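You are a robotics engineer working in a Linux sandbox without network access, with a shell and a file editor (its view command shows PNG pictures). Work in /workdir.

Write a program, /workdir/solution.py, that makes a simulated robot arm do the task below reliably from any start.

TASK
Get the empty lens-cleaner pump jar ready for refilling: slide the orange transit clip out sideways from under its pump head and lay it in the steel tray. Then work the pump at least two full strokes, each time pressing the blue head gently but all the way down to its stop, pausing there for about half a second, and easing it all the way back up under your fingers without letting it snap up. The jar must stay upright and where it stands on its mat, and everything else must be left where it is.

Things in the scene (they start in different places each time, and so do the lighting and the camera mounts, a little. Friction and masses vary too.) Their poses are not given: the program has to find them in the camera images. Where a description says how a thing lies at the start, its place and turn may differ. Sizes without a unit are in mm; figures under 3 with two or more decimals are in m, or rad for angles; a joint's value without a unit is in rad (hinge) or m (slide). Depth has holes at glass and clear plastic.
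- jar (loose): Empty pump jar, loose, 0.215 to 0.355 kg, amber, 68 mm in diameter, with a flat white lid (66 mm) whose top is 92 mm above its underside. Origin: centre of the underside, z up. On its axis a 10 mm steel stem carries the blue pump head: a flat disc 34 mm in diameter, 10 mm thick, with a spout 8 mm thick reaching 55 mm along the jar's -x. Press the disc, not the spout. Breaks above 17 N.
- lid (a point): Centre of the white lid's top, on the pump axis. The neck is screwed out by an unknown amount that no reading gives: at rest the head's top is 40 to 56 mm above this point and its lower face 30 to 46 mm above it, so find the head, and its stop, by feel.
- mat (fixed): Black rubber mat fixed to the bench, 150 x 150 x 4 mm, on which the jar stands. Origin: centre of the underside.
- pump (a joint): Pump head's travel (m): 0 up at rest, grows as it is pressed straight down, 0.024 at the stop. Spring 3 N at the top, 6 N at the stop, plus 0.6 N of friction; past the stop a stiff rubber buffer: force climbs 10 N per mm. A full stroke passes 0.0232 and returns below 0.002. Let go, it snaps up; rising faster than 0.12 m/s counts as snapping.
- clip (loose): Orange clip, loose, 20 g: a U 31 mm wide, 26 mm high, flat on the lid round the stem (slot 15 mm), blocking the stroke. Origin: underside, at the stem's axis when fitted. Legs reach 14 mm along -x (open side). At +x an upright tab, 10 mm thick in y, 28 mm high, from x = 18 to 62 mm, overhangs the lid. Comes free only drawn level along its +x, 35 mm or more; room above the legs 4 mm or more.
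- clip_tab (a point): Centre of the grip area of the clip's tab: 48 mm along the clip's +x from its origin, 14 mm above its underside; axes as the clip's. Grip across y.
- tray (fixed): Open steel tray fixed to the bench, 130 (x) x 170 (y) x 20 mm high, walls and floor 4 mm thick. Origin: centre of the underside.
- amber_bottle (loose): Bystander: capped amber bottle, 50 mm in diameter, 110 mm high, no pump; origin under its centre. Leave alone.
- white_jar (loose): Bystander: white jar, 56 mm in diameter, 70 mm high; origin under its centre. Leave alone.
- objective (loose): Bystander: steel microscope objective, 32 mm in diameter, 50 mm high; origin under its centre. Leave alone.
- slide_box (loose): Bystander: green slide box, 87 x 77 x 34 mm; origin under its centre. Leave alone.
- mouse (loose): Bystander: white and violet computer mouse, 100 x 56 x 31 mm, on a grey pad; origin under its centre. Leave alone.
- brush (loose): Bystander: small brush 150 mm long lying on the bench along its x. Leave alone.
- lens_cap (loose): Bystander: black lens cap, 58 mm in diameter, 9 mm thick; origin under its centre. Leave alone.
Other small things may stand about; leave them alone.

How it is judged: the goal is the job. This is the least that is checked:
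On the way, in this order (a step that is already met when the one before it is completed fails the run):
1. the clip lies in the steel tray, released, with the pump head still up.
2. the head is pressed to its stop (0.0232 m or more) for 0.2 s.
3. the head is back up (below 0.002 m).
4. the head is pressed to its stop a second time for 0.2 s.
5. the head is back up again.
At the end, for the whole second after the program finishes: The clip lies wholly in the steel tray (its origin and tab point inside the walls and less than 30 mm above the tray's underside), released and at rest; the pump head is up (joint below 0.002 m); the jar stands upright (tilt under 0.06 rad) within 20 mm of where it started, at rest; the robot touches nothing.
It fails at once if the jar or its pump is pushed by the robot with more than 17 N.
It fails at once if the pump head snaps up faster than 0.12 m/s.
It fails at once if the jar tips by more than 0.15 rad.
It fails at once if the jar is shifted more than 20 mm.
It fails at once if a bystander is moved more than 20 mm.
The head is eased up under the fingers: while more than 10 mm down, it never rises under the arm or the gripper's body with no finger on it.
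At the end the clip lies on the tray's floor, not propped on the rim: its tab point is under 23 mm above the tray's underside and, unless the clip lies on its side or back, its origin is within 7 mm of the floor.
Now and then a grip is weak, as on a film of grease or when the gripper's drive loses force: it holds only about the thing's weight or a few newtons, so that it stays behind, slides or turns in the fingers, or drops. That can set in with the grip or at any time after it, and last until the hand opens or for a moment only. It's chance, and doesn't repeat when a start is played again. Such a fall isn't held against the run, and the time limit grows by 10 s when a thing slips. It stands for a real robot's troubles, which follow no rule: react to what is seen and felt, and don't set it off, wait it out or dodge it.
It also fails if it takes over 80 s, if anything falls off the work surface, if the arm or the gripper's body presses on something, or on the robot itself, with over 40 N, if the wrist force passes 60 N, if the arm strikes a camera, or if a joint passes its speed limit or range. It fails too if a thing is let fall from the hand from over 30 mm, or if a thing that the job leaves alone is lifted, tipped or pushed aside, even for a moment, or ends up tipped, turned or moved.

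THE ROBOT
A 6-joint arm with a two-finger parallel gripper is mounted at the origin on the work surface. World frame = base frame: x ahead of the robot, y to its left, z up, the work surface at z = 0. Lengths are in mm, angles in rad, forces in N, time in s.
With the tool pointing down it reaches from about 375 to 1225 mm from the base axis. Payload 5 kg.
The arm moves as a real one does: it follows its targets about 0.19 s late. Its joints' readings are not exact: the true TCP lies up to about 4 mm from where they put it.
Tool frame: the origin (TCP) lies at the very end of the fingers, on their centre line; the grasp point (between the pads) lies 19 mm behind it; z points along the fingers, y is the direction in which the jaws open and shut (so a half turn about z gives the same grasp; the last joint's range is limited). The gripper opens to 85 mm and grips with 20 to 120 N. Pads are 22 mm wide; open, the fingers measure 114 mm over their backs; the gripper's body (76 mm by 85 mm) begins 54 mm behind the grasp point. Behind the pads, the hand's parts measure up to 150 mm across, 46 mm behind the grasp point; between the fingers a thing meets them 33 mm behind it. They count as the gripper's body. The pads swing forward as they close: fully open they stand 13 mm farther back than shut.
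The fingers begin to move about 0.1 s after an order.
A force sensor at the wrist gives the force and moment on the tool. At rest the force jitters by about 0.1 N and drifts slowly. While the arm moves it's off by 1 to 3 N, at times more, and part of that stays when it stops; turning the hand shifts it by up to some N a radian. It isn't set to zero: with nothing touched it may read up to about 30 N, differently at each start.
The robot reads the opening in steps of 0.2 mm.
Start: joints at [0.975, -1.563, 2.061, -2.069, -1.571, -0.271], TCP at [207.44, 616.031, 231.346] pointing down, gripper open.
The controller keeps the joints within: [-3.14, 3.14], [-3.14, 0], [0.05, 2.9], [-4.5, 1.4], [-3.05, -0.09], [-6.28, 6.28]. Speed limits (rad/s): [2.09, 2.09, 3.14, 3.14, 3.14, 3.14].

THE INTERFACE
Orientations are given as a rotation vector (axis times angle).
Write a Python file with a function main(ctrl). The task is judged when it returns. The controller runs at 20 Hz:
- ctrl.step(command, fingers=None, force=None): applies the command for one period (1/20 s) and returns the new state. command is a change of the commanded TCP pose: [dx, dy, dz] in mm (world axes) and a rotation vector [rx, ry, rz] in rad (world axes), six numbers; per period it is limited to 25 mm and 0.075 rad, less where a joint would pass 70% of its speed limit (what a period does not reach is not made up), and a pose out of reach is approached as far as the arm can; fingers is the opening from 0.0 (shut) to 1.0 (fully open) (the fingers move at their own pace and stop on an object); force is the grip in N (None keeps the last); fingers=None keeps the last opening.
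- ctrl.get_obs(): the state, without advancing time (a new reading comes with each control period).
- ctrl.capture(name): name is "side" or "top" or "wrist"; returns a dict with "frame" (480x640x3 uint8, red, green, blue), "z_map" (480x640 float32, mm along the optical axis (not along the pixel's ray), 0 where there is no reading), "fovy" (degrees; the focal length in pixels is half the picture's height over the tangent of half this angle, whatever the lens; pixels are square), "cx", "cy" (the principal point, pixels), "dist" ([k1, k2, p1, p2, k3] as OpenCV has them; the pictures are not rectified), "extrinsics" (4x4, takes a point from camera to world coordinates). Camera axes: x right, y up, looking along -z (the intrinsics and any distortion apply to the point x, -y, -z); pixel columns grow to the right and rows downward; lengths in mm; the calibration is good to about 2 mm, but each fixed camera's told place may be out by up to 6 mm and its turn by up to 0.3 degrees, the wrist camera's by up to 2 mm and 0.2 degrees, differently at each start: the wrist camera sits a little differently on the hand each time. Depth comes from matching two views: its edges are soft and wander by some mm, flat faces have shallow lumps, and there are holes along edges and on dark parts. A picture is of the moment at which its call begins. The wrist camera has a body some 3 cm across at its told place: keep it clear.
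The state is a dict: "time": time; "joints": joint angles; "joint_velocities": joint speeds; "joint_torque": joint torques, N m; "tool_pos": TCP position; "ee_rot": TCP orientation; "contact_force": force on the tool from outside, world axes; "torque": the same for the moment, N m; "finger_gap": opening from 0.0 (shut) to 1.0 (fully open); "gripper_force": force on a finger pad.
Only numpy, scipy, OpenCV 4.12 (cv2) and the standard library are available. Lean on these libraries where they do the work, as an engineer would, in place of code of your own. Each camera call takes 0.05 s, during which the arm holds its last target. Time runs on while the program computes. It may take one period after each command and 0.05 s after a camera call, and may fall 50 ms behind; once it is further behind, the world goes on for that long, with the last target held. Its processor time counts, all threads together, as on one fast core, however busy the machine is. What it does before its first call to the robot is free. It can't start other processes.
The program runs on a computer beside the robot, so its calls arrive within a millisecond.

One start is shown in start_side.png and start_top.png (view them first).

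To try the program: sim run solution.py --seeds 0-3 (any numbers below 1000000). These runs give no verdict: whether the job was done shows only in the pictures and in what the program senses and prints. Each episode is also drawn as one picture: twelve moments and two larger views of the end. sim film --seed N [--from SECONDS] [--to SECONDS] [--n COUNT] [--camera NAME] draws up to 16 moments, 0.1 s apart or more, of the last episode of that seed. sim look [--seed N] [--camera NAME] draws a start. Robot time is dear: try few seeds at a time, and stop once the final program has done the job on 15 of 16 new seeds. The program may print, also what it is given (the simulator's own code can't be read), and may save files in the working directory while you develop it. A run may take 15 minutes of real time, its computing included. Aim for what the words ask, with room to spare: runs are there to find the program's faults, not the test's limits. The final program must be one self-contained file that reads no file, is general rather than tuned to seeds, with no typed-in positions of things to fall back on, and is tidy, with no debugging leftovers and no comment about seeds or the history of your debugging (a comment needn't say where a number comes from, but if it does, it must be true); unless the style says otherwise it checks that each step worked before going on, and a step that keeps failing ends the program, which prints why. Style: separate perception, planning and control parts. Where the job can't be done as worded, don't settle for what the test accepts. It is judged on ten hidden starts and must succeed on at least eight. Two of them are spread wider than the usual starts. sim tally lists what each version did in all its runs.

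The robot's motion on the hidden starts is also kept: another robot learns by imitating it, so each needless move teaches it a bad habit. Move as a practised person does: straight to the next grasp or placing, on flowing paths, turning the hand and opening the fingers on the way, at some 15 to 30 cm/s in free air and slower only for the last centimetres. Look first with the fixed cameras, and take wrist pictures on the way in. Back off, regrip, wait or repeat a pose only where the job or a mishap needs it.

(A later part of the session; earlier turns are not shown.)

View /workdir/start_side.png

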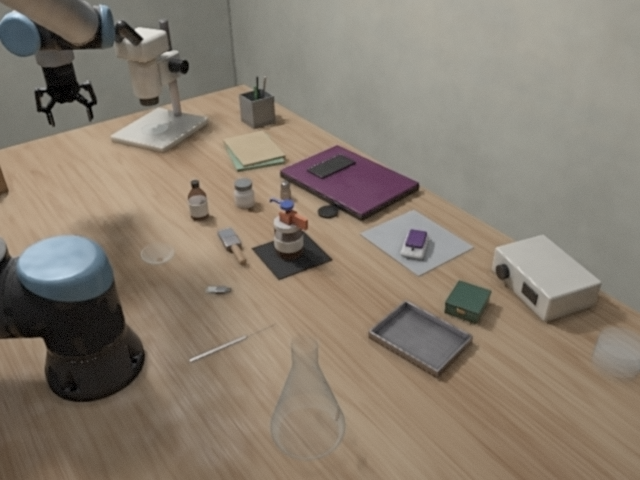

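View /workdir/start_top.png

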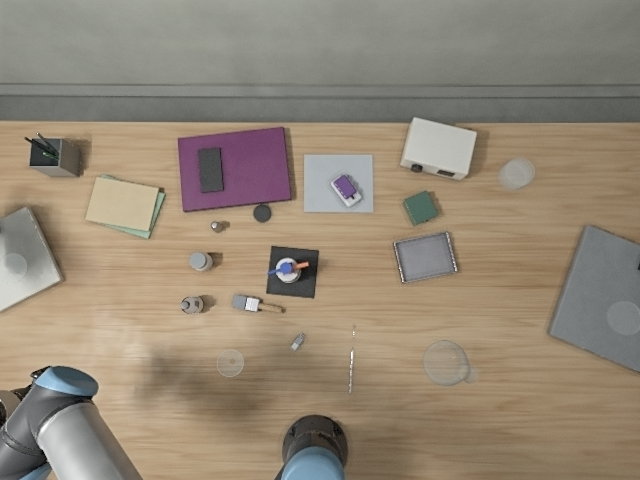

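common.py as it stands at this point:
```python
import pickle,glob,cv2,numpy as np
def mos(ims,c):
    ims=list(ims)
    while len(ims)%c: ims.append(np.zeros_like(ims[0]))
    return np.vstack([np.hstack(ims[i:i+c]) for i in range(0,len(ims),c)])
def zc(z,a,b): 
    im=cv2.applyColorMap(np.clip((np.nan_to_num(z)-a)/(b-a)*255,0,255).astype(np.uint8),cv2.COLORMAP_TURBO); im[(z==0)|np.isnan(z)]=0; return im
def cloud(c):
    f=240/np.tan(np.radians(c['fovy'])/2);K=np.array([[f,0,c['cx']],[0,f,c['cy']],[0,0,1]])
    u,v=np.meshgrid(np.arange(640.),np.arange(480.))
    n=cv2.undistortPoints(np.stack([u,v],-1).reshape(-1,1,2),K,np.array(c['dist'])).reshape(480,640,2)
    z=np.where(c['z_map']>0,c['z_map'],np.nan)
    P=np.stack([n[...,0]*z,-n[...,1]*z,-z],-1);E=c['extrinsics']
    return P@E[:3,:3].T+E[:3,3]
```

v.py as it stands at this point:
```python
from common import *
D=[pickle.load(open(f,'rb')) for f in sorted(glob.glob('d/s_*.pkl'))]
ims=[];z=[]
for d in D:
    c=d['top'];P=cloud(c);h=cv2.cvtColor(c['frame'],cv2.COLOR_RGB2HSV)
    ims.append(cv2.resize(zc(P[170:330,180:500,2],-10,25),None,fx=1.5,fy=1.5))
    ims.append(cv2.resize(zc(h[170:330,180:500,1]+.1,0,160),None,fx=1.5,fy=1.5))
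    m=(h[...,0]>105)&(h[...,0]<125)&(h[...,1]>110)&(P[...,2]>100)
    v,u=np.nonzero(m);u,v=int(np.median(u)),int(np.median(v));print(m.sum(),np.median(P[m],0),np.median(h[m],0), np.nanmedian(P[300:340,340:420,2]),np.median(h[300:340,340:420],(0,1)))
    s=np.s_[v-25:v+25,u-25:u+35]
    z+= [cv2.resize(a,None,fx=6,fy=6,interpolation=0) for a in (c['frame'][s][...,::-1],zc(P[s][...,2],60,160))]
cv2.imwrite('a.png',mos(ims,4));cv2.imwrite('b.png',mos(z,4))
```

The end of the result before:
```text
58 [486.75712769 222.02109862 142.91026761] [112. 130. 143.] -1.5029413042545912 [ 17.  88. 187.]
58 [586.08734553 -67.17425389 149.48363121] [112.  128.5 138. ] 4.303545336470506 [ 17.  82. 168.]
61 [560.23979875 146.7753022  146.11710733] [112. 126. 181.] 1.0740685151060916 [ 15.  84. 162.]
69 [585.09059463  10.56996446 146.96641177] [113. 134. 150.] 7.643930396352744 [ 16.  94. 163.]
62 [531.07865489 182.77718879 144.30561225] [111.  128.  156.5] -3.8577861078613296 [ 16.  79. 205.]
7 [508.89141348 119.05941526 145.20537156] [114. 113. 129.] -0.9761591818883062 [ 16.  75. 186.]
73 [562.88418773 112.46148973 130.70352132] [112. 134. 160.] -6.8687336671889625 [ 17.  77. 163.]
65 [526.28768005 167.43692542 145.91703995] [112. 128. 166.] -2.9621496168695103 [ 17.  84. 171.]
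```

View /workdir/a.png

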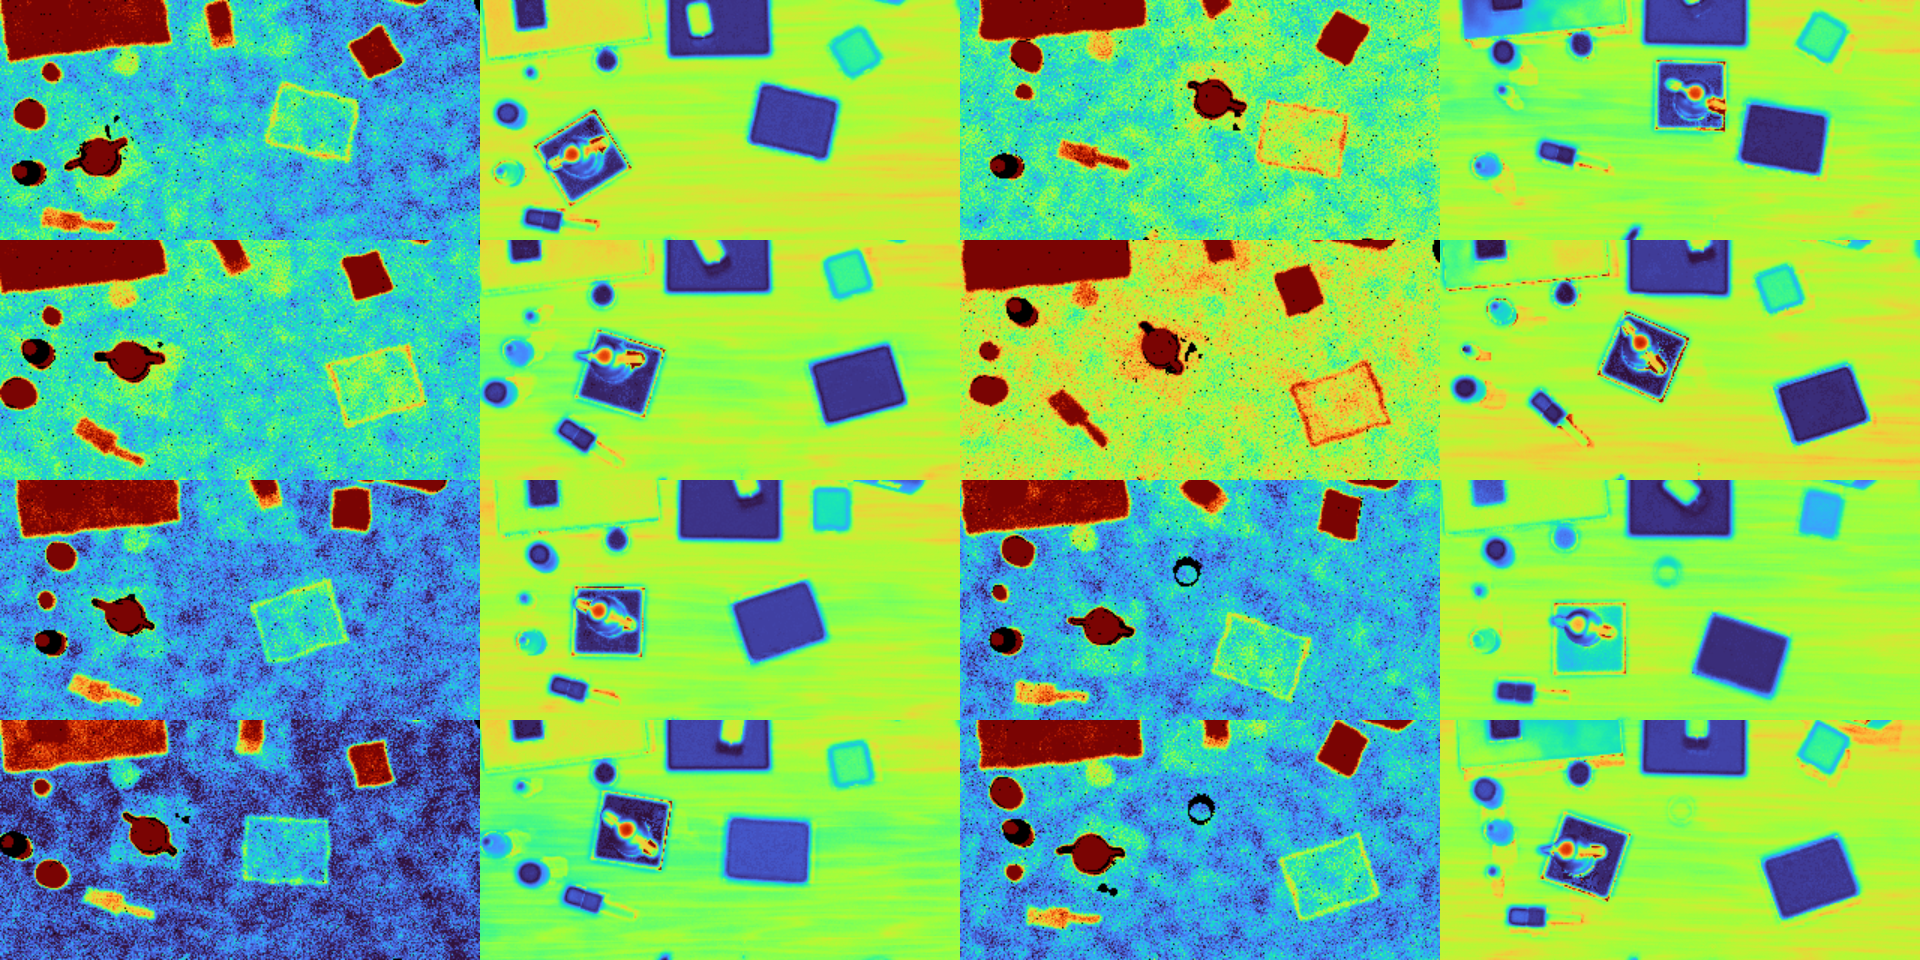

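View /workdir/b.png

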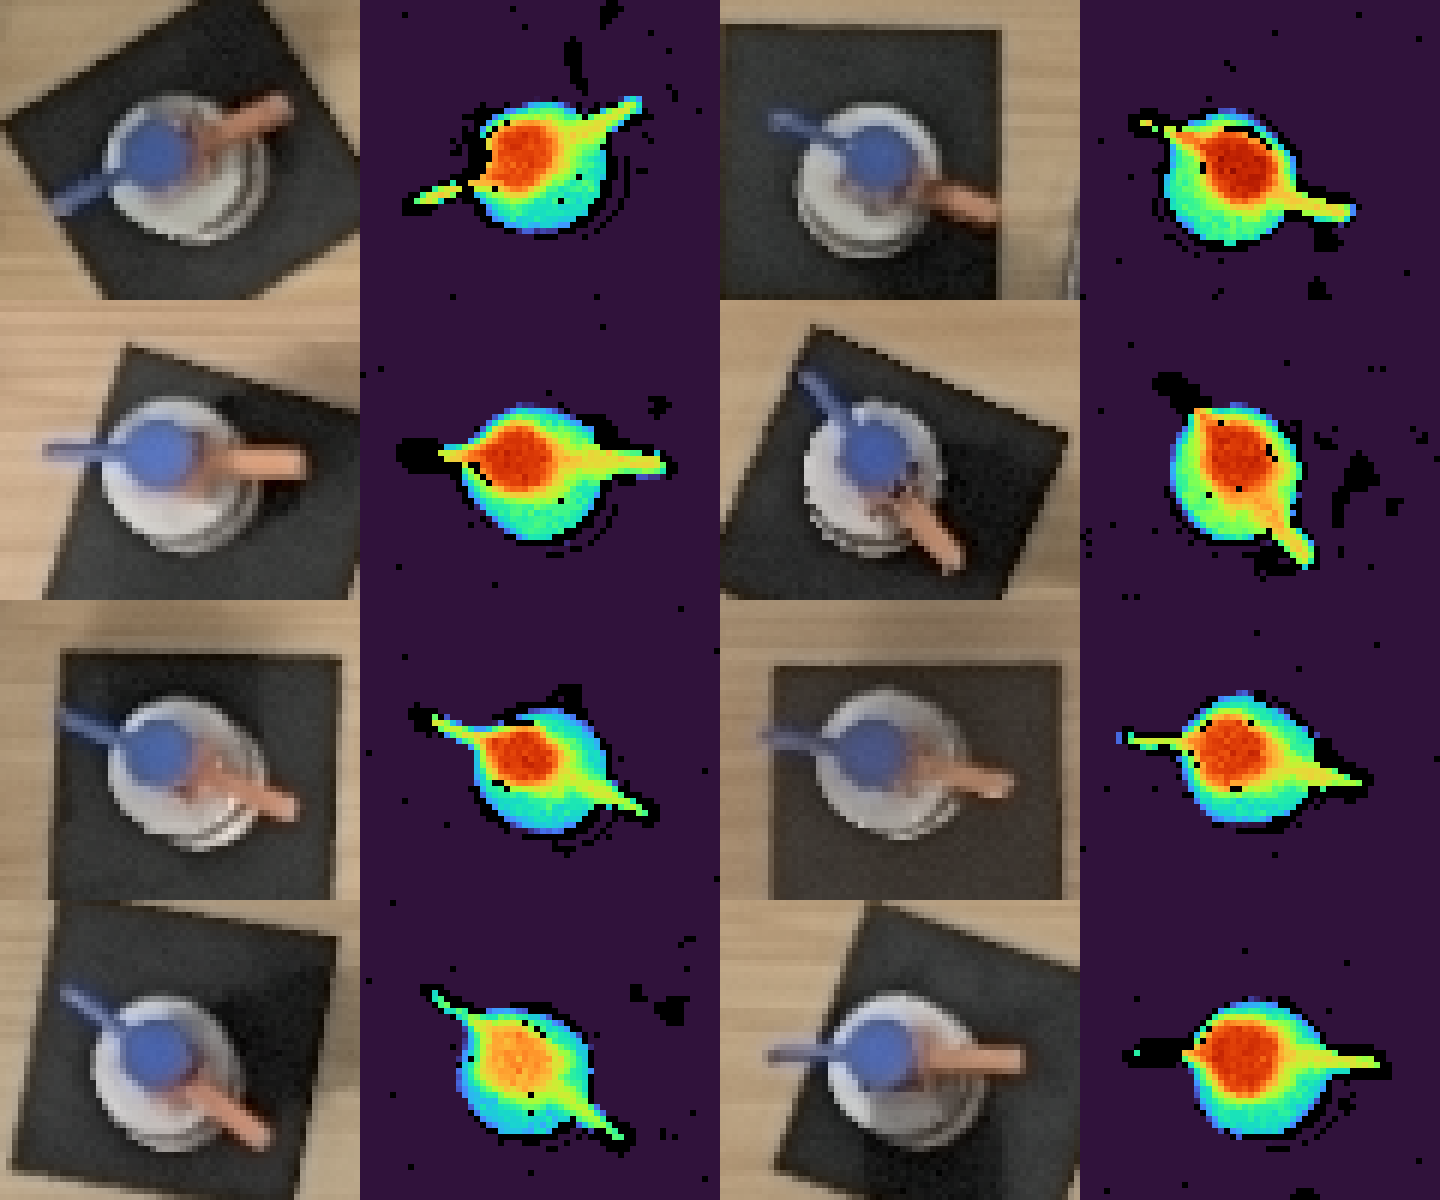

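```bash
cd /workdir; cat > cap2.py <<'E'
import numpy as np, pickle, time, cv2
from scipy.spatial.transform import Rotation as R
def cloud(c):
    f=240/np.tan(np.radians(c['fovy'])/2)
    u,v=np.meshgrid(np.arange(640.),np.arange(480.))
    z=np.where(c['z_map']>0,c['z_map'],np.nan)
    P=np.stack([(u-c['cx'])/f*z,-(v-c['cy'])/f*z,-z],-1);E=c['extrinsics']
    return P@E[:3,:3].T+E[:3,3]
def main(ctrl):
    o=ctrl.get_obs();c=ctrl.capture('top');P=cloud(c);h=cv2.cvtColor(c['frame'],cv2.COLOR_RGB2HSV)
    m=(h[...,0]>105)&(h[...,0]<125)&(h[...,1]>85)&(P[...,2]>120)&(P[...,2]<170)
    hd=np.median(P[m],0)
    r=np.hypot(P[...,0]-hd[0],P[...,1]-hd[1])
    m=((h[...,0]<13))&(h[...,1]>85)&(P[...,2]>80)&(r<70)&(r>30)
    d=np.median(P[m],0)[:2]-hd[:2];d/=np.linalg.norm(d)
    yaw=np.arctan2(-d[1],-d[0]);Rm=R.from_rotvec(o['ee_rot']).as_matrix();y0=np.arctan2(Rm[1,0],Rm[0,0])
    cur=np.r_[o['tool_pos'],y0];log=[];pics=[]
    def go(t,T,f=None,caps=()):
        nonlocal cur
        a=cur.copy();n=int(T*20)
        for i in range(1,n+1):
            s=i/n;s=s**3*(10-15*s+6*s*s);p=a+(t-a)*s;dd=p-cur
            o=ctrl.step([*dd[:3],0,0,dd[3]],f,20);cur=p;log.append((cur.copy(),o))
            if i in caps: pics.append((ctrl.get_obs(),ctrl.capture('wrist')))
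    t=np.r_[hd[:2]+48*d,200,yaw]
    go(t,3,.5,(46,52,60));go(t,.5,.5,(10,))
    t[2]=160;go(t,1,.5,(12,));go(t,.5,.5,(10,))
    t[2]=135;go(t,1,.5);go(t,.5,.5,(10,))
    t[2]=102;go(t,1,.5);go(t,.5,.5,(10,))
    go(t,1,0,(20,))
    t[:2]+=55*d;go(t,2,0,(20,));go(t,.5,0,(10,))
    pickle.dump(dict(top=c,pics=pics,log=log,hd=hd,d=d),open(f'/workdir/d/a_{int(hd[0])}_{int(hd[1])}.pkl','wb'))
    print(hd,d)
E
sim run cap2.py --seeds 0,5,6; ls d pics
```

```text
seed 0: ran (13.4 s)
  peaks (forces smoothed over 0.04 s; joint_speed as a share of its limit): {'wrist_N': 3.39, 'joint_speed': 0.36}
  printed:
    [560.51639029 146.80231594 144.77659337] [-0.06750021 -0.99771926]
seed 5: ran (13.4 s)
  peaks (forces smoothed over 0.04 s; joint_speed as a share of its limit): {'wrist_N': 1.41, 'joint_speed': 0.38}
  printed:
    [562.86179102 112.62780713 129.18819303] [-0.6508408  -0.75921424]
seed 6: ran (13.4 s)
  peaks (forces smoothed over 0.04 s; joint_speed as a share of its limit): {'wrist_N': 1.38, 'joint_speed': 0.39}
  printed:
    [508.99803096 120.67822455 144.28020559] [-0.22523565 -0.97430432]
seed 0 drawn, picture: /workdir/pics/film_11_0.png
seed 5 drawn, picture: /workdir/pics/film_11_5.png
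seed 6 drawn, picture: /workdir/pics/film_11_6.png
3 run
d:
a_508_120.pkl
a_560_146.pkl
a_562_112.pkl
s_1799215616.563.pkl
s_1799215616.817.pkl
s_1799215617.516.pkl
s_1799215620.663.pkl
s_1799215628.719.pkl
s_1799215628.784.pkl
s_1799215628.821.pkl
s_1799215633.016.pkl

pics:
film_11_0.png
film_11_5.png
film_11_6.png
```

```bash
cd /workdir; cat > v.py <<'E'
from common import *
np.set_printoptions(precision=2,suppress=True,linewidth=200)
D=[pickle.load(open(f,'rb')) for f in sorted(glob.glob('d/a_*.pkl'))]
d=D[1]
cv2.imwrite('a.png',mos([c['frame'][...,::-1] for o,c in d['pics']],3)[:1920])
ims=[]
for d in D:
  for i in (3,5,7):
    c=d['pics'][i][1];P=cloud(c)
    ims+=[c['frame'][80:400,180:500,::-1],zc(P[80:400,180:500,2],85,155)]
cv2.imwrite('b.png',mos(ims,6))
for cur,o in D[1]['log'][::3]: print(round(o['time'],2),cur[:3],o['tool_pos']-cur[:3],o['contact_force'],round(o['finger_gap']*85,1),round(o['gripper_force'],1))
E
python3 v.py
```

View /workdir/a.png

View /workdir/b.png

View /workdir/pics/film_11_0.png

```text
0.1 [207.45 615.99 231.33] [0.   0.05 0.04] [ 2.34  4.44 -7.5 ] 85.0 0.0
0.25 [208.37 614.63 231.25] [-0.84  1.27  0.1 ] [ 2.27  4.53 -7.53] 72.8 0.0
0.4 [212.07 609.17 230.92] [-3.54  5.26  0.34] [ 1.75  4.76 -7.21] 51.4 0.0
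0.55 [219.86 597.66 230.22] [-7.89 11.73  0.74] [ 1.84  5.19 -8.2 ] 42.5 0.0
0.7 [232.46 579.03 229.09] [-13.27  19.8    1.25] [ 1.13  5.05 -7.45] 42.5 0.0
0.85 [250.07 552.99 227.51] [-19.02  28.53   1.82] [ 1.97  4.08 -7.32] 42.5 0.0
1.0 [272.44 519.92 225.51] [-24.54  37.14   2.4 ] [ 2.08  5.35 -8.26] 42.5 0.0
1.15 [298.96 480.74 223.14] [-29.42  44.85   2.91] [ 2.45  5.2  -7.51] 42.5 0.0
1.3 [328.7  436.77 220.47] [-33.33  51.2    3.33] [ 0.17  4.72 -7.89] 42.5 0.0
1.45 [360.56 389.68 217.62] [-36.01  55.7    3.6 ] [ 1.69  3.36 -7.66] 42.5 0.0
1.6 [393.28 341.31 214.69] [-37.33  58.12   3.69] [ 1.88  5.93 -6.77] 42.5 0.0
1.75 [425.57 293.59 211.8 ] [-37.22  58.32   3.69] [ 1.61  5.74 -7.8 ] 42.5 0.0
1.9 [456.15 248.38 209.06] [-35.84  56.18   3.44] [ 2.48  4.19 -7.5 ] 42.5 0.0
2.05 [483.85 207.44 206.58] [-33.07  51.85   3.14] [ 3.6   4.86 -7.2 ] 42.5 0.0
2.2 [507.69 172.21 204.44] [-29.11  45.52   2.74] [ 0.46  3.68 -7.27] 42.5 0.0
2.35 [526.94 143.76 202.72] [-24.16  37.64   2.31] [ 1.95  4.51 -8.14] 42.5 0.0
2.55 [541.21 122.66 201.44] [-15.97  24.51   1.49] [ 1.28  4.62 -7.53] 42.5 0.0
2.7 [550.55 108.85 200.6 ] [-12.32  18.83   1.2 ] [ 1.52  5.02 -8.29] 42.5 0.0
2.9 [555.5  101.54 200.16] [-6.16  9.31  0.59] [ 1.83  4.05 -7.28] 42.5 0.0
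3.05 [557.15  99.09 200.01] [-3.04  4.61  0.3 ] [ 1.53  4.03 -7.13] 42.5 0.0
3.25 [557.28  98.91 200.  ] [-0.53  0.83  0.06] [ 1.53  4.43 -7.44] 42.5 0.0
3.4 [557.28  98.91 200.  ] [-0.11  0.19  0.03] [ 1.31  4.55 -7.5 ] 42.5 0.0
3.55 [557.28  98.91 200.  ] [-0.02  0.06  0.02] [ 1.36  4.62 -7.55] 42.5 0.0
3.7 [557.28  98.91 200.  ] [-0.01  0.02  0.02] [ 1.29  4.72 -7.56] 42.5 0.0
3.9 [557.28  98.91 198.94] [0.01 0.03 1.03] [ 1.32  4.59 -7.62] 42.5 0.0
4.05 [557.28  98.91 193.48] [0.06 0.03 5.22] [ 1.4   4.69 -7.16] 42.5 0.0
4.2 [557.28  98.91 183.73] [ 0.11 -0.01 10.17] [ 1.82  4.22 -6.79] 42.5 0.0
4.35 [557.28  98.91 172.7 ] [ 0.12  0.01 12.54] [ 1.49  4.18 -7.87] 42.5 0.0
4.55 [557.28  98.91 164.14] [0.03 0.03 9.39] [ 1.97  5.17 -7.8 ] 42.5 0.0
4.7 [557.28  98.91 160.34] [-0.01  0.02  5.81] [ 1.26  4.08 -7.49] 42.5 0.0
4.85 [557.28  98.91 160.  ] [-0.06  0.02  1.78] [ 1.51  4.29 -7.82] 42.5 0.0
5.0 [557.28  98.91 160.  ] [-0.03  0.    0.41] [ 1.51  4.52 -7.53] 42.5 0.0
5.15 [557.28  98.91 160.  ] [-0.01  0.03  0.08] [ 1.26  4.55 -7.63] 42.5 0.0
5.3 [557.28  98.91 160.  ] [-0.    0.01  0.03] [ 1.46  4.59 -7.52] 42.5 0.0
5.5 [557.28  98.91 159.33] [0.01 0.01 0.65] [ 1.29  4.5  -7.49] 42.5 0.0
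5.65 [557.28  98.91 155.92] [0.03 0.01 3.27] [ 1.18  4.62 -7.1 ] 42.5 0.0
5.8 [557.28  98.91 149.83] [ 0.08 -0.    6.37] [ 1.73  4.51 -7.1 ] 42.5 0.0
5.95 [557.28  98.91 142.94] [0.06 0.   7.85] [ 2.12  4.5  -6.98] 42.5 0.0
6.1 [557.28  98.91 137.59] [0.02 0.03 6.81] [ 1.69  4.96 -7.32] 42.5 0.0
6.25 [557.28  98.91 135.21] [-0.04  0.04  3.82] [ 1.1   4.34 -7.5 ] 42.5 0.0
6.4 [557.28  98.91 135.  ] [-0.03  0.01  1.17] [ 1.43  4.61 -7.73] 42.5 0.0
6.55 [557.28  98.91 135.  ] [-0.02  0.02  0.28] [ 1.3   4.46 -7.44] 42.5 0.0
6.7 [557.28  98.91 135.  ] [0.   0.04 0.07] [ 1.55  4.64 -7.35] 42.5 0.0
6.85 [557.28  98.91 135.  ] [-0.01  0.02  0.03] [ 1.52  4.62 -7.3 ] 42.5 0.0
7.05 [557.28  98.91 134.12] [0.01 0.01 0.86] [ 1.46  4.56 -7.22] 42.5 0.0
7.2 [557.28  98.91 129.62] [0.04 0.01 4.31] [ 1.33  4.71 -7.13] 42.5 0.0
7.35 [557.28  98.91 121.57] [ 0.1 -0.   8.4] [ 1.85  4.49 -6.79] 42.5 0.0
7.5 [557.28  98.91 112.48] [ 0.06  0.   10.32] [ 1.34  4.74 -7.14] 42.5 0.0
7.65 [557.28  98.91 105.42] [0.04 0.02 8.99] [ 0.98  4.36 -7.71] 42.5 0.0
7.8 [557.28  98.91 102.28] [-0.03  0.02  5.07] [ 1.65  5.03 -7.53] 42.5 0.0
7.95 [557.28  98.91 102.  ] [-0.04  0.01  1.56] [ 1.39  4.7  -7.47] 42.5 0.0
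8.1 [557.28  98.91 102.  ] [-0.03  0.02  0.36] [ 1.58  4.71 -7.3 ] 42.5 0.0
8.25 [557.28  98.91 102.  ] [-0.01  0.02  0.08] [ 1.52  4.52 -7.29] 42.5 0.0
8.4 [557.28  98.91 102.  ] [-0.01  0.01  0.02] [ 1.45  4.52 -7.32] 42.5 0.0
8.6 [557.28  98.91 102.  ] [0.01 0.03 0.02] [ 1.52  4.57 -7.41] 36.7 0.0
8.75 [557.28  98.91 102.  ] [0.   0.03 0.01] [ 1.36  4.52 -7.5 ] 14.4 0.0
8.9 [557.28  98.91 102.  ] [-0.06  0.07 -0.01] [-0.08  4.99 -5.89] 9.6 20.6
9.05 [557.28  98.91 102.  ] [-0.06  0.05  0.01] [ 0.03  4.95 -5.93] 9.6 20.6
9.2 [557.28  98.91 102.  ] [-0.05  0.05  0.01] [ 0.03  5.   -5.92] 9.6 20.6
9.35 [557.28  98.91 102.  ] [-0.06  0.05  0.  ] [ 0.07  4.97 -5.91] 9.6 20.6
9.55 [557.28  98.9  102.  ] [-0.05  0.05  0.  ] [ 0.03  5.02 -5.87] 9.6 20.6
9.7 [557.24  98.44 102.  ] [-0.05  0.5  -0.02] [ 0.14  5.11 -6.03] 9.6 20.6
9.85 [557.13  96.69 102.  ] [0.08 1.76 0.01] [ 0.44  5.75 -5.91] 9.6 20.6
10.0 [556.89  93.23 102.  ] [0.21 3.64 0.02] [ 0.37  5.95 -6.52] 9.6 20.6
10.15 [556.54  88.06 102.  ] [ 0.29  5.67 -0.04] [ 0.56  6.29 -6.85] 9.6 20.6
10.3 [556.1   81.49 102.  ] [ 0.41  7.41 -0.04] [ 0.6   5.28 -6.61] 9.6 20.6
10.45 [555.59  74.04 102.  ] [ 0.54  8.62 -0.03] [ 1.31  5.2  -8.02] 9.6 20.4
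10.65 [555.07  66.36 102.  ] [0.52 7.55 0.  ] [ 1.8   4.33 -7.29] 9.6 20.4
10.8 [554.59  59.14 102.  ] [0.57 8.42 0.01] [ 0.85  3.98 -7.53] 9.6 20.4
10.95 [554.17  52.99 102.  ] [0.54 7.71 0.  ] [ 1.96  4.27 -7.85] 9.6 20.4
11.1 [553.86  48.37 102.  ] [ 0.41  6.14 -0.  ] [ 1.46  4.06 -8.  ] 9.6 20.4
11.25 [553.66  45.5  102.  ] [ 0.27  4.16 -0.01] [ 1.43  4.76 -7.64] 9.6 20.4
11.4 [553.58  44.24 102.  ] [ 0.15  2.19 -0.  ] [ 1.39  4.42 -7.86] 9.6 20.4
11.55 [553.56  44.04 102.  ] [ 0.04  0.75 -0.  ] [ 1.42  4.7  -7.73] 9.6 20.4
11.7 [553.56  44.04 102.  ] [-0.01  0.19 -0.  ] [ 1.42  4.63 -7.74] 9.6 20.4
11.85 [553.56  44.04 102.  ] [-0.01  0.04 -0.  ] [ 1.47  4.69 -7.71] 9.6 20.4
12.0 [553.56  44.04 102.  ] [-0.02  0.03 -0.01] [ 1.51  4.76 -7.74] 9.6 20.4
```

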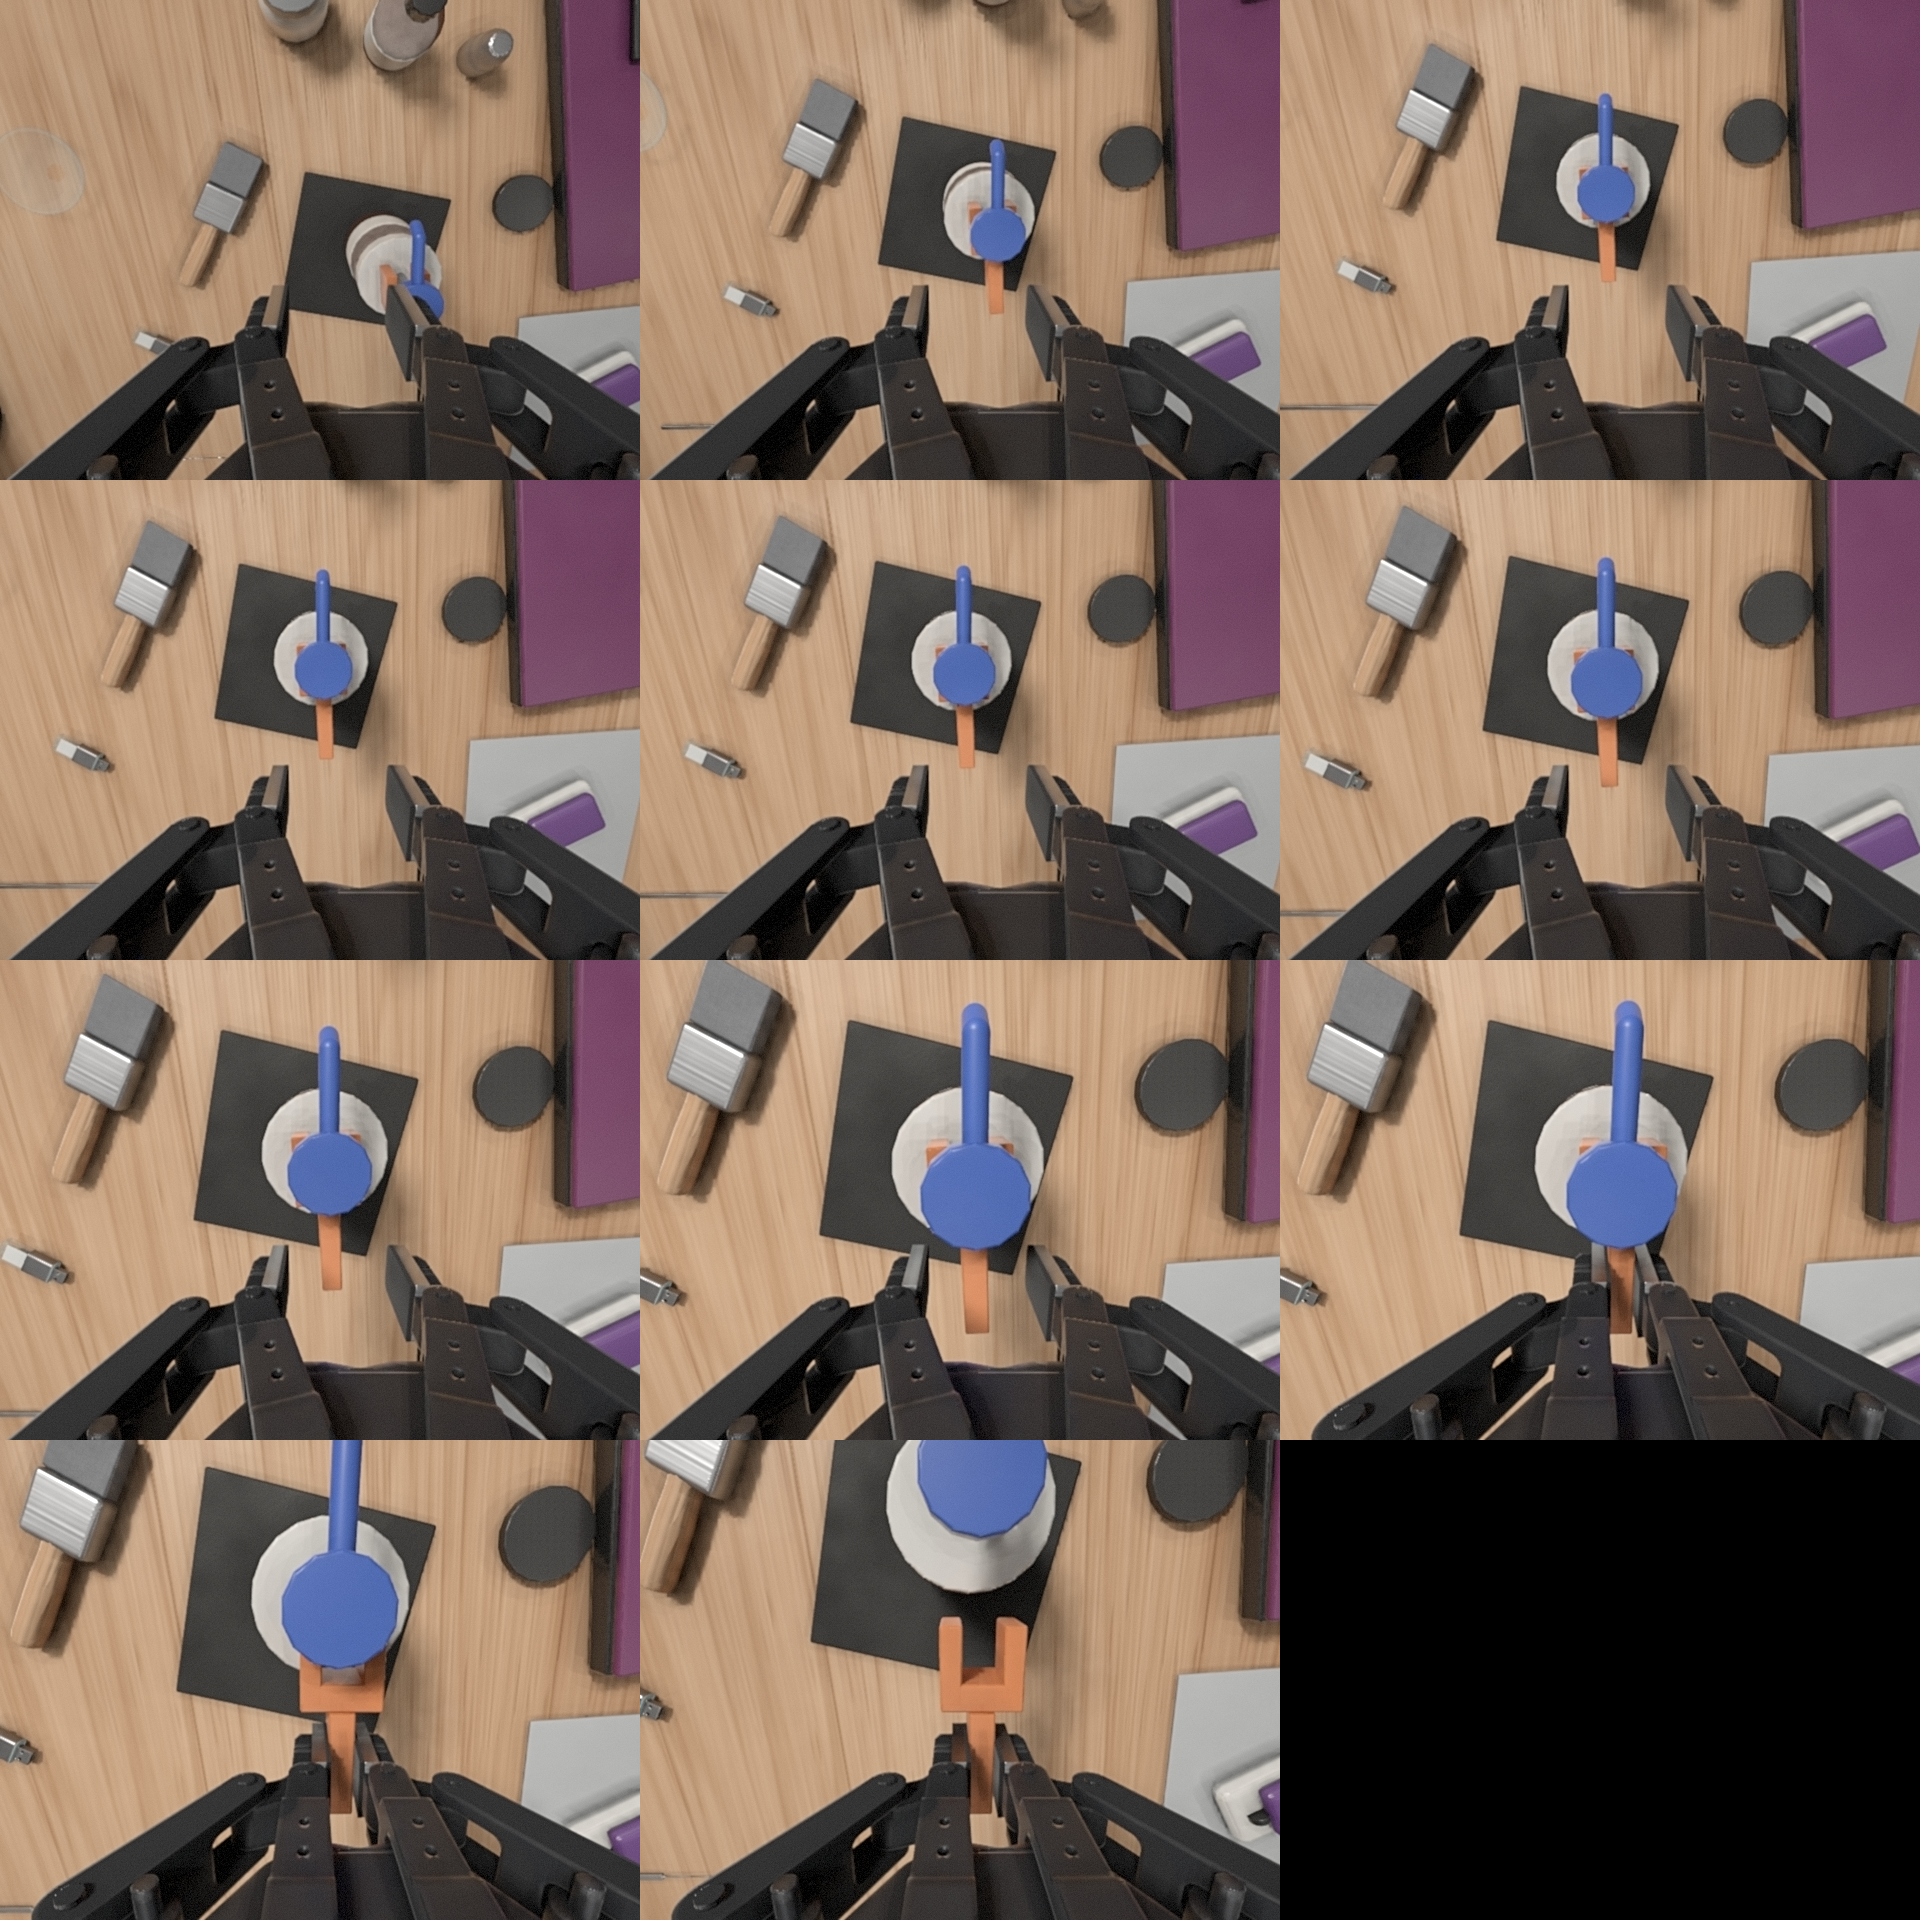

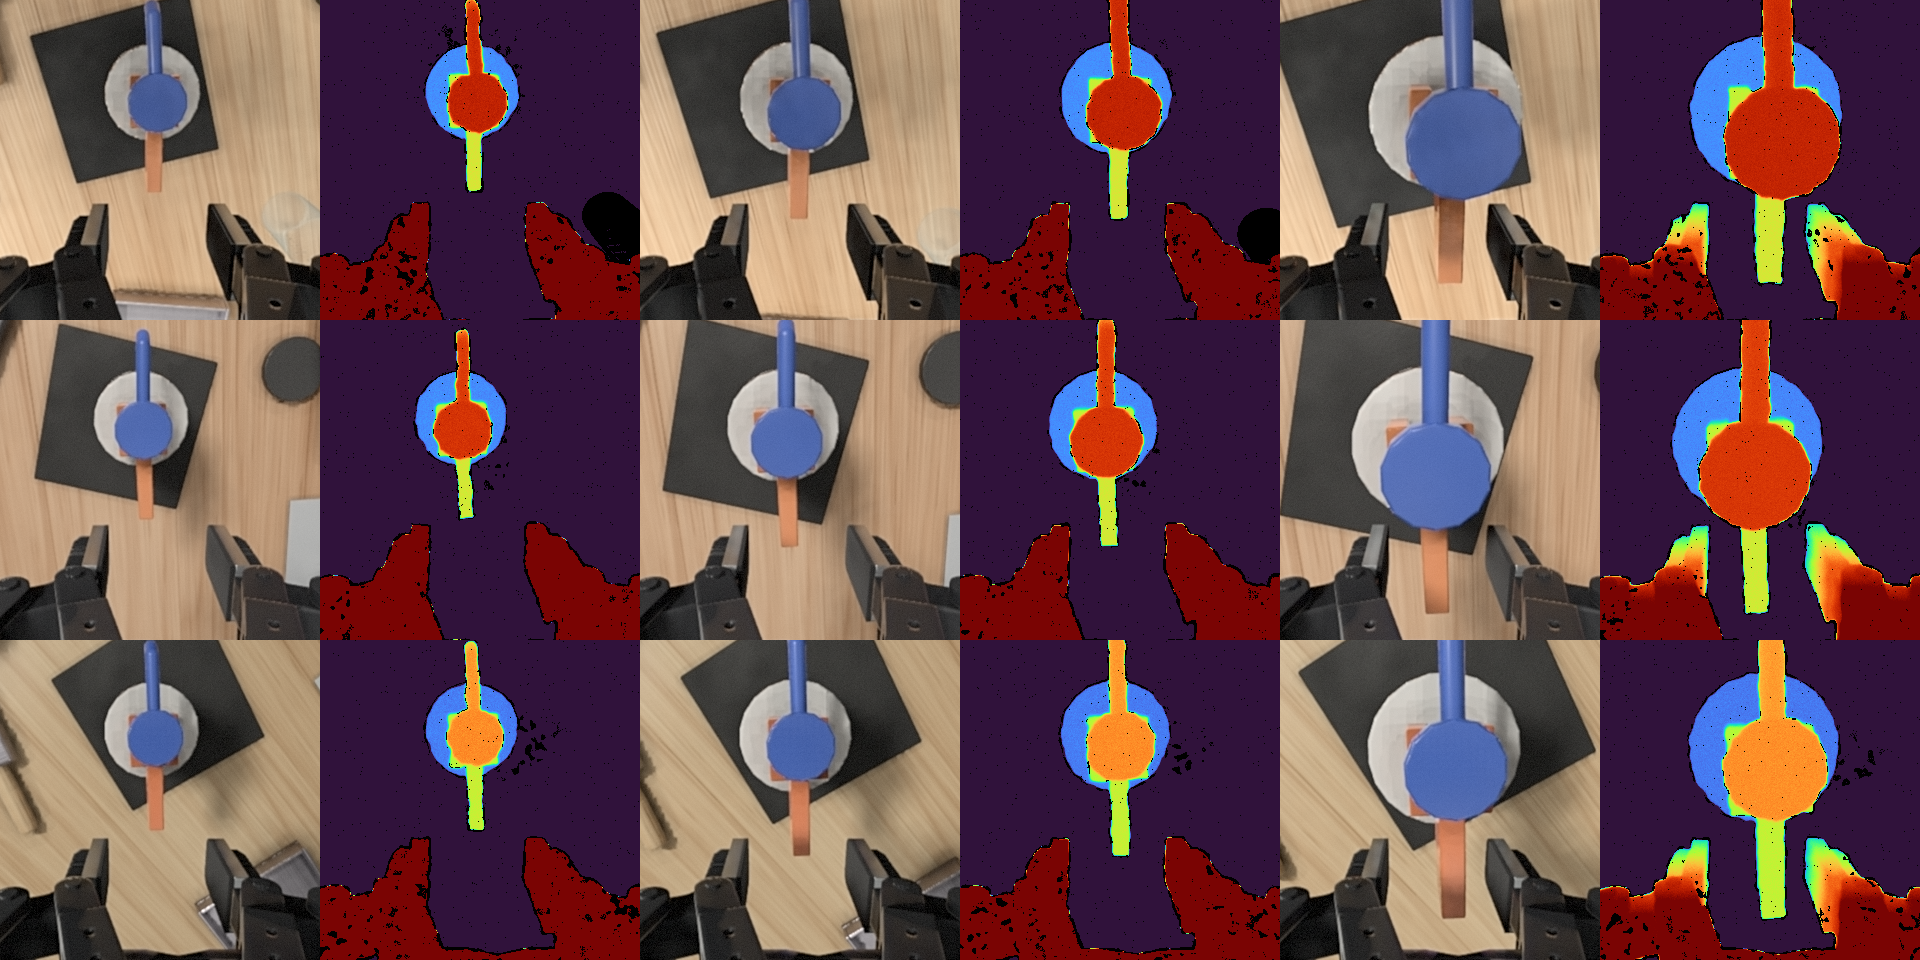

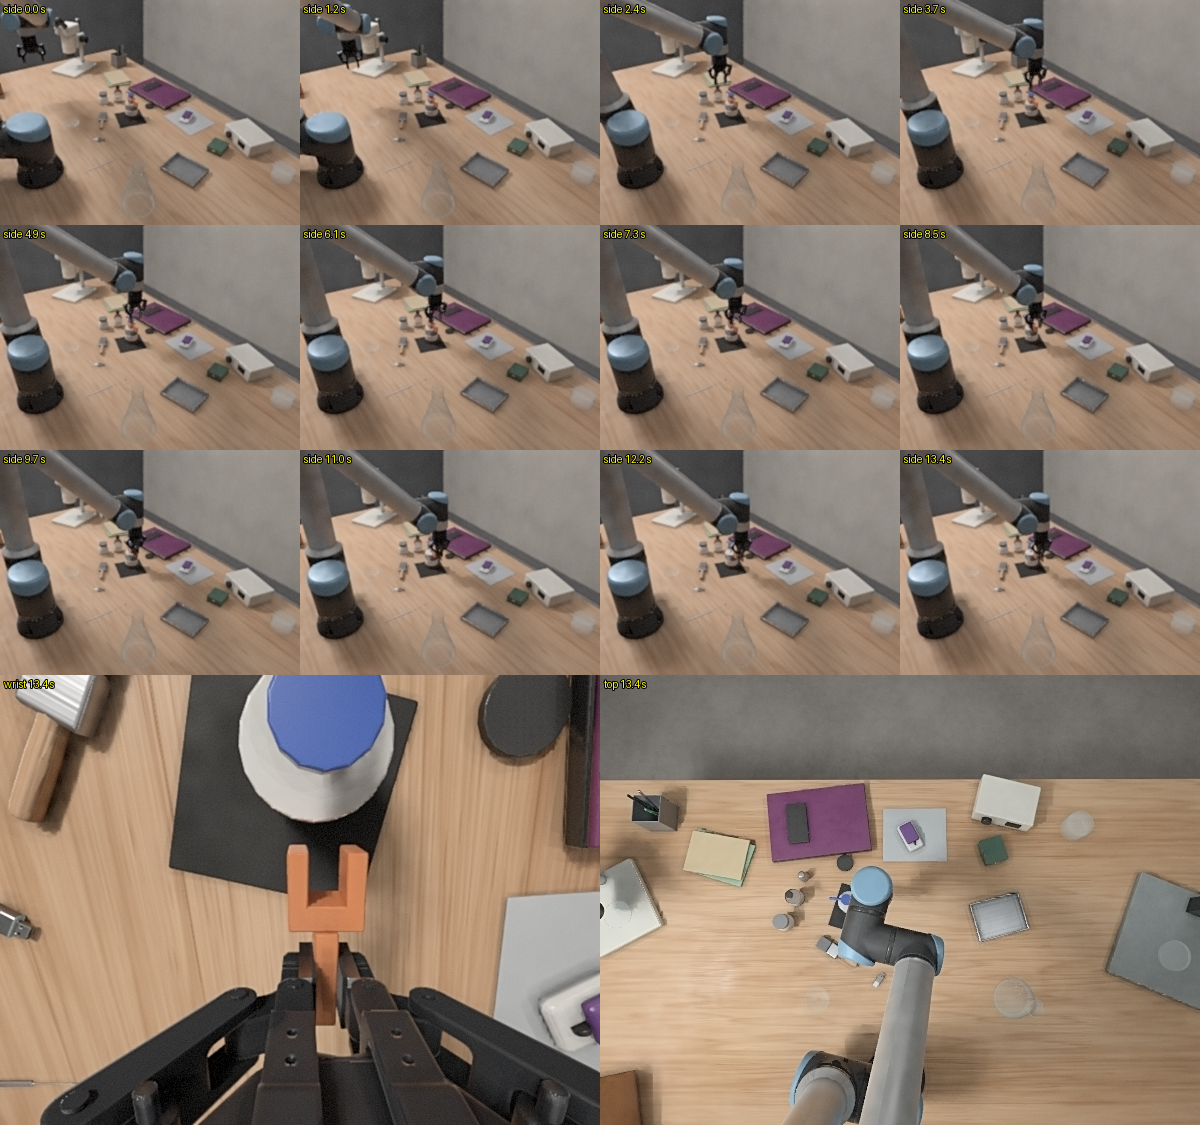

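```bash
cd /workdir; cat > v.py <<'E'
from common import *
from scipy.spatial.transform import Rotation as R
from scipy.optimize import least_squares
np.set_printoptions(precision=2,suppress=True,linewidth=200)
def tool(P,o): return (P-o['tool_pos'])@R.from_rotvec(o['ee_rot']).as_matrix()
def fing(c,o):
    Q=tool(cloud(c),o);out=[]
    dark=c['frame'].max(2)<255
    for s in(-1,1):
        m=(Q[...,2]>-35)&(Q[...,2]<5)&(abs(Q[...,0])<20)&(Q[...,1]*s>o['finger_gap']*42.5-6)&(abs(Q[...,1])<70)
        q=Q[m];inner=q[(abs(q[:,0])<7)&(q[:,2]<-15)&(abs(q[:,1])<o['finger_gap']*42.5+4)]
        out+=[np.median(inner[:,1]) if len(inner) else 0,len(inner),np.percentile(q[:,0],90),np.percentile(q[:,2],99)]
    return np.array(out+[(out[0]+out[4])/2])
for f in sorted(glob.glob('d/s_*.pkl')):
    d=pickle.load(open(f,'rb'));print(fing(d['wrist'],d['obs']))
for f in sorted(glob.glob('d/a_*.pkl')):
    d=pickle.load(open(f,'rb'));print(f,d['hd'],np.degrees(np.arctan2(*d['d'][::-1])))
    for o,c in d['pics'][1:9]:
        P=cloud(c);h=cv2.cvtColor(c['frame'],cv2.COLOR_RGB2HSV)
        b=((h[...,0]>100)&(h[...,0]<125)&(h[...,1]>70)).astype(np.uint8)
        dt=cv2.distanceTransform(b,cv2.DIST_L2,5);r=dt.max()
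        core=dt>r*.4;zt=np.nanmedian(P[core][:,2])
        disc=cv2.distanceTransform((~core).astype(np.uint8),cv2.DIST_L2,5)<r*.4
        ctr=np.nanmean(P[core],0)
        rr=np.hypot(P[...,0]-ctr[0],P[...,1]-ctr[1])
        lid=np.median(P[(rr>22)&(rr<30)&(h[...,1]<40)&(P[...,2]>85)&(P[...,2]<105)][:,2])
        F=c['frame'].astype(float)
        m=(rr>24)&(rr<66)&(abs(P[...,2]-lid-28)<3)&(F[...,0]>1.25*F[...,1])&(F[...,0]>70)
        q=P[m];mu=q.mean(0);w,V=np.linalg.eigh(np.cov(q[:,:2].T));a=V[:,1]*np.sign(V[:,1]@d['d'])
        wood=np.median(F[abs(P[...,2])<2],0)
        print(o['tool_pos'],ctr,'lid %.1f'%lid,mu,'%.1f %.1f'%(np.degrees(np.arctan2(a[1],a[0])),np.degrees(np.arctan2(*(mu-ctr)[1::-1]))),np.median(F[m],0),wood,fing(c,o)[[0,4,8]])
    for i in (9,10):
        o,c=d['pics'][i];Q=tool(cloud(c),o);F=c['frame'].astype(float)
        m=(F[...,0]>1.35*F[...,1])&(F[...,1]>F[...,2])&(F[...,0]>70)&(Q[...,2]<10)&(Q[...,2]>-30)
        q=Q[m];print(np.percentile(q,[.5,50,99.5],axis=0).T.ravel(),q[abs(q[:,0]-20)<6].mean(0),q[abs(q[:,0]-35)<3].mean(0))
E
python3 v.py
```

```text
[-42.63 491.    10.23   1.56  43.1  757.    10.19  -0.96   0.24]
[-41.08 451.    11.15  -2.52  44.57 618.    10.81  -0.65   1.74]
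[-40.45 383.    10.15   0.25  44.96 762.    10.08  -4.5    2.26]
[-40.93 484.     9.52  -4.04  44.84 726.     9.28  -4.1    1.96]
[-41.1  499.    11.62  -2.85  44.52 779.    11.37  -4.96   1.71]
[-40.33 389.    11.05  -2.86  45.13 788.    10.91  -5.37   2.4 ]
[-40.57 336.    12.77  -1.93  44.81 720.    12.26  -3.44   2.12]
[-41.77 464.    10.93   0.87  43.73 569.    11.07  -1.54   0.98]
d/a_508_120.pkl [509.   120.68 144.28] -103.01673581814538
[482.42 104.04 201.76] [513.92 117.6  148.52] lid 97.7 [503.63  77.13 125.36] -101.4 -104.3 [189. 128.  92.] [195. 165. 131.] [-18.95  23.73   2.39]
[497.02  76.13 200.12] [513.58 117.65 148.67] lid 97.8 [504.1   77.16 125.46] -102.5 -103.2 [197. 133.  96.] [193. 164. 130.] [-18.95  23.72   2.39]
[498.17  73.91 200.  ] [513.67 117.55 148.72] lid 97.8 [504.17  76.87 125.52] -101.9 -103.1 [195. 133.  96.] [193. 164. 130.] [-19.11  23.85   2.37]
[498.28  73.91 185.21] [513.79 117.51 148.57] lid 97.7 [504.14  76.68 125.4 ] -102.4 -103.3 [194. 131.  95.] [193. 165. 131.] [-18.99  23.69   2.35]
[498.17  73.91 160.01] [513.92 117.59 148.59] lid 97.7 [504.32  76.44 125.47] -102.0 -103.1 [198. 135.  97.] [195. 166. 132.] [-19.05  23.8    2.38]
[498.16  73.91 134.99] [514.14 117.46 148.52] lid 97.6 [504.17  76.39 125.47] -102.6 -103.6 [172. 116.  84.] [199. 169. 135.] [-18.97  23.71   2.37]
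[498.16  73.89 102.02] [514.32 117.74 148.41] lid 97.5 [504.36  75.63 125.4 ] -102.3 -103.3 [155. 104.  76.] [201. 171. 137.] [-19.08  23.68   2.3 ]
[498.28  73.89 102.07] [513.89 118.29 148.45] lid 97.6 [501.31  78.16 125.53] -98.5 -107.4 [111.  71.  48.] [200. 170. 136.] [-0.29  3.49  1.6 ]
[-15.27  29.96  55.15 -12.49   1.42  18.6  -26.13 -21.98  -3.32] [ 20.1    1.99 -21.78] [ 35.07   2.66 -21.15]
[-14.69  35.58  59.27 -12.85   2.53  19.15 -28.35 -21.59   3.84] [ 20.14   2.16 -22.2 ] [ 35.55   2.45 -18.87]
d/a_560_146.pkl [560.52 146.8  144.78] -93.87042025818138
[538.24 127.68 201.8 ] [557.88 140.56 145.82] lid 97.4 [555.98  97.89 125.05] -90.2 -92.6 [203. 134.  93.] [185. 151. 120.] [-19.07  23.44   2.19]
[555.9  101.04 200.14] [557.77 140.33 146.07] lid 97.5 [556.34  98.67 125.07] -90.5 -92.0 [213. 142. 100.] [189. 155. 123.] [-19.25  23.5    2.12]
[557.27  98.93 200.02] [557.71 140.42 146.1 ] lid 97.5 [556.45  98.46 125.03] -89.8 -91.7 [213. 142. 100.] [189. 155. 123.] [-19.06  23.54   2.24]
[557.4   98.92 185.24] [557.82 140.42 146.02] lid 97.5 [556.6   98.08 125.07] -90.2 -91.7 [215. 143. 102.] [191. 156. 124.] [-19.2   23.47   2.13]
[557.27  98.93 160.03] [558.   140.45 145.92] lid 97.3 [556.82  98.33 125.03] -90.9 -91.6 [213. 142. 101.] [193. 157. 125.] [-19.13  23.46   2.17]
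[557.27  98.94 135.03] [558.18 140.52 145.82] lid 97.2 [557.07  98.04 124.95] -90.3 -91.5 [211. 140. 100.] [196. 160. 127.] [-19.03  23.49   2.23]
[557.26  98.93 102.02] [558.43 140.61 145.64] lid 97.0 [557.21  96.87 124.79] -90.9 -91.6 [208. 138.  97.] [199. 163. 130.] [-19.21  23.41   2.1 ]
[557.19  98.95 102.  ] [560.06 141.15 145.77] lid 97.2 [559.81  98.23 125.  ] -92.3 -90.3 [119.  77.  54.] [200. 164. 131.] [-0.53  3.91  1.69]
[-24.43  24.05  42.38 -13.05   2.5   19.56 -25.75 -21.56   3.09] [ 21.38   1.89 -20.74] [ 34.47   2.19 -19.89]
[-20.19  30.15  54.12 -13.42   2.94  20.33 -28.11 -21.19   6.53] [ 21.48   2.2  -20.58] [ 33.95   2.75 -15.68]
d/a_562_112.pkl [562.86 112.63 129.19] -130.60502425570397
[514.02 106.2  201.76] [565.97 109.46 136.55] lid 95.9 [540.06  77.78 123.53] -127.9 -129.3 [199. 122.  86.] [182. 157. 123.] [-19.21  23.65   2.22]
[530.36  78.38 200.14] [566.15 108.98 136.65] lid 96.0 [539.22  75.73 123.76] -127.3 -129.0 [204. 126.  90.] [182. 158. 123.] [-19.15  23.48   2.16]
[531.63  76.19 200.01] [566.13 108.95 136.64] lid 96.0 [539.78  76.04 123.82] -127.2 -128.7 [203. 126.  89.] [182. 158. 124.] [-19.1   23.53   2.22]
[531.75  76.17 185.2 ] [566.22 108.92 136.59] lid 95.9 [539.88  76.09 123.7 ] -127.9 -128.7 [206. 127.  91.] [184. 159. 125.] [-19.15  23.55   2.2 ]
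[531.63  76.18 160.  ] [566.32 108.99 136.53] lid 95.8 [539.49  75.58 123.6 ] -127.5 -128.8 [203. 124.  88.] [187. 161. 126.] [-19.17  23.58   2.2 ]
[531.64  76.17 135.01] [566.53 109.05 136.38] lid 95.7 [539.97  76.08 123.54] -127.8 -128.8 [201. 125.  89.] [190. 164. 128.] [-19.07  23.52   2.22]
[531.64  76.15 102.02] [566.73 109.24 136.24] lid 95.5 [540.16  76.19 123.32] -127.7 -128.8 [197. 124.  91.] [194. 167. 131.] [-19.07  23.62   2.28]
[531.69  76.15 102.04] [566.75 109.2  136.23] lid 95.5 [538.09  80.93 123.41] -128.6 -135.4 [142.  89.  67.] [197. 170. 133.] [-0.57  3.84  1.63]
[-14.57  33.14  57.28 -13.33   1.22  19.03 -23.75 -19.67   4.74] [ 20.06   1.92 -19.9 ] [ 35.05   2.08 -19.04]
[-13.99  36.27  60.08 -13.28   2.37  19.9  -26.96 -19.53   5.95] [ 20.02   2.26 -19.82] [ 35.07   2.07 -18.95]
```

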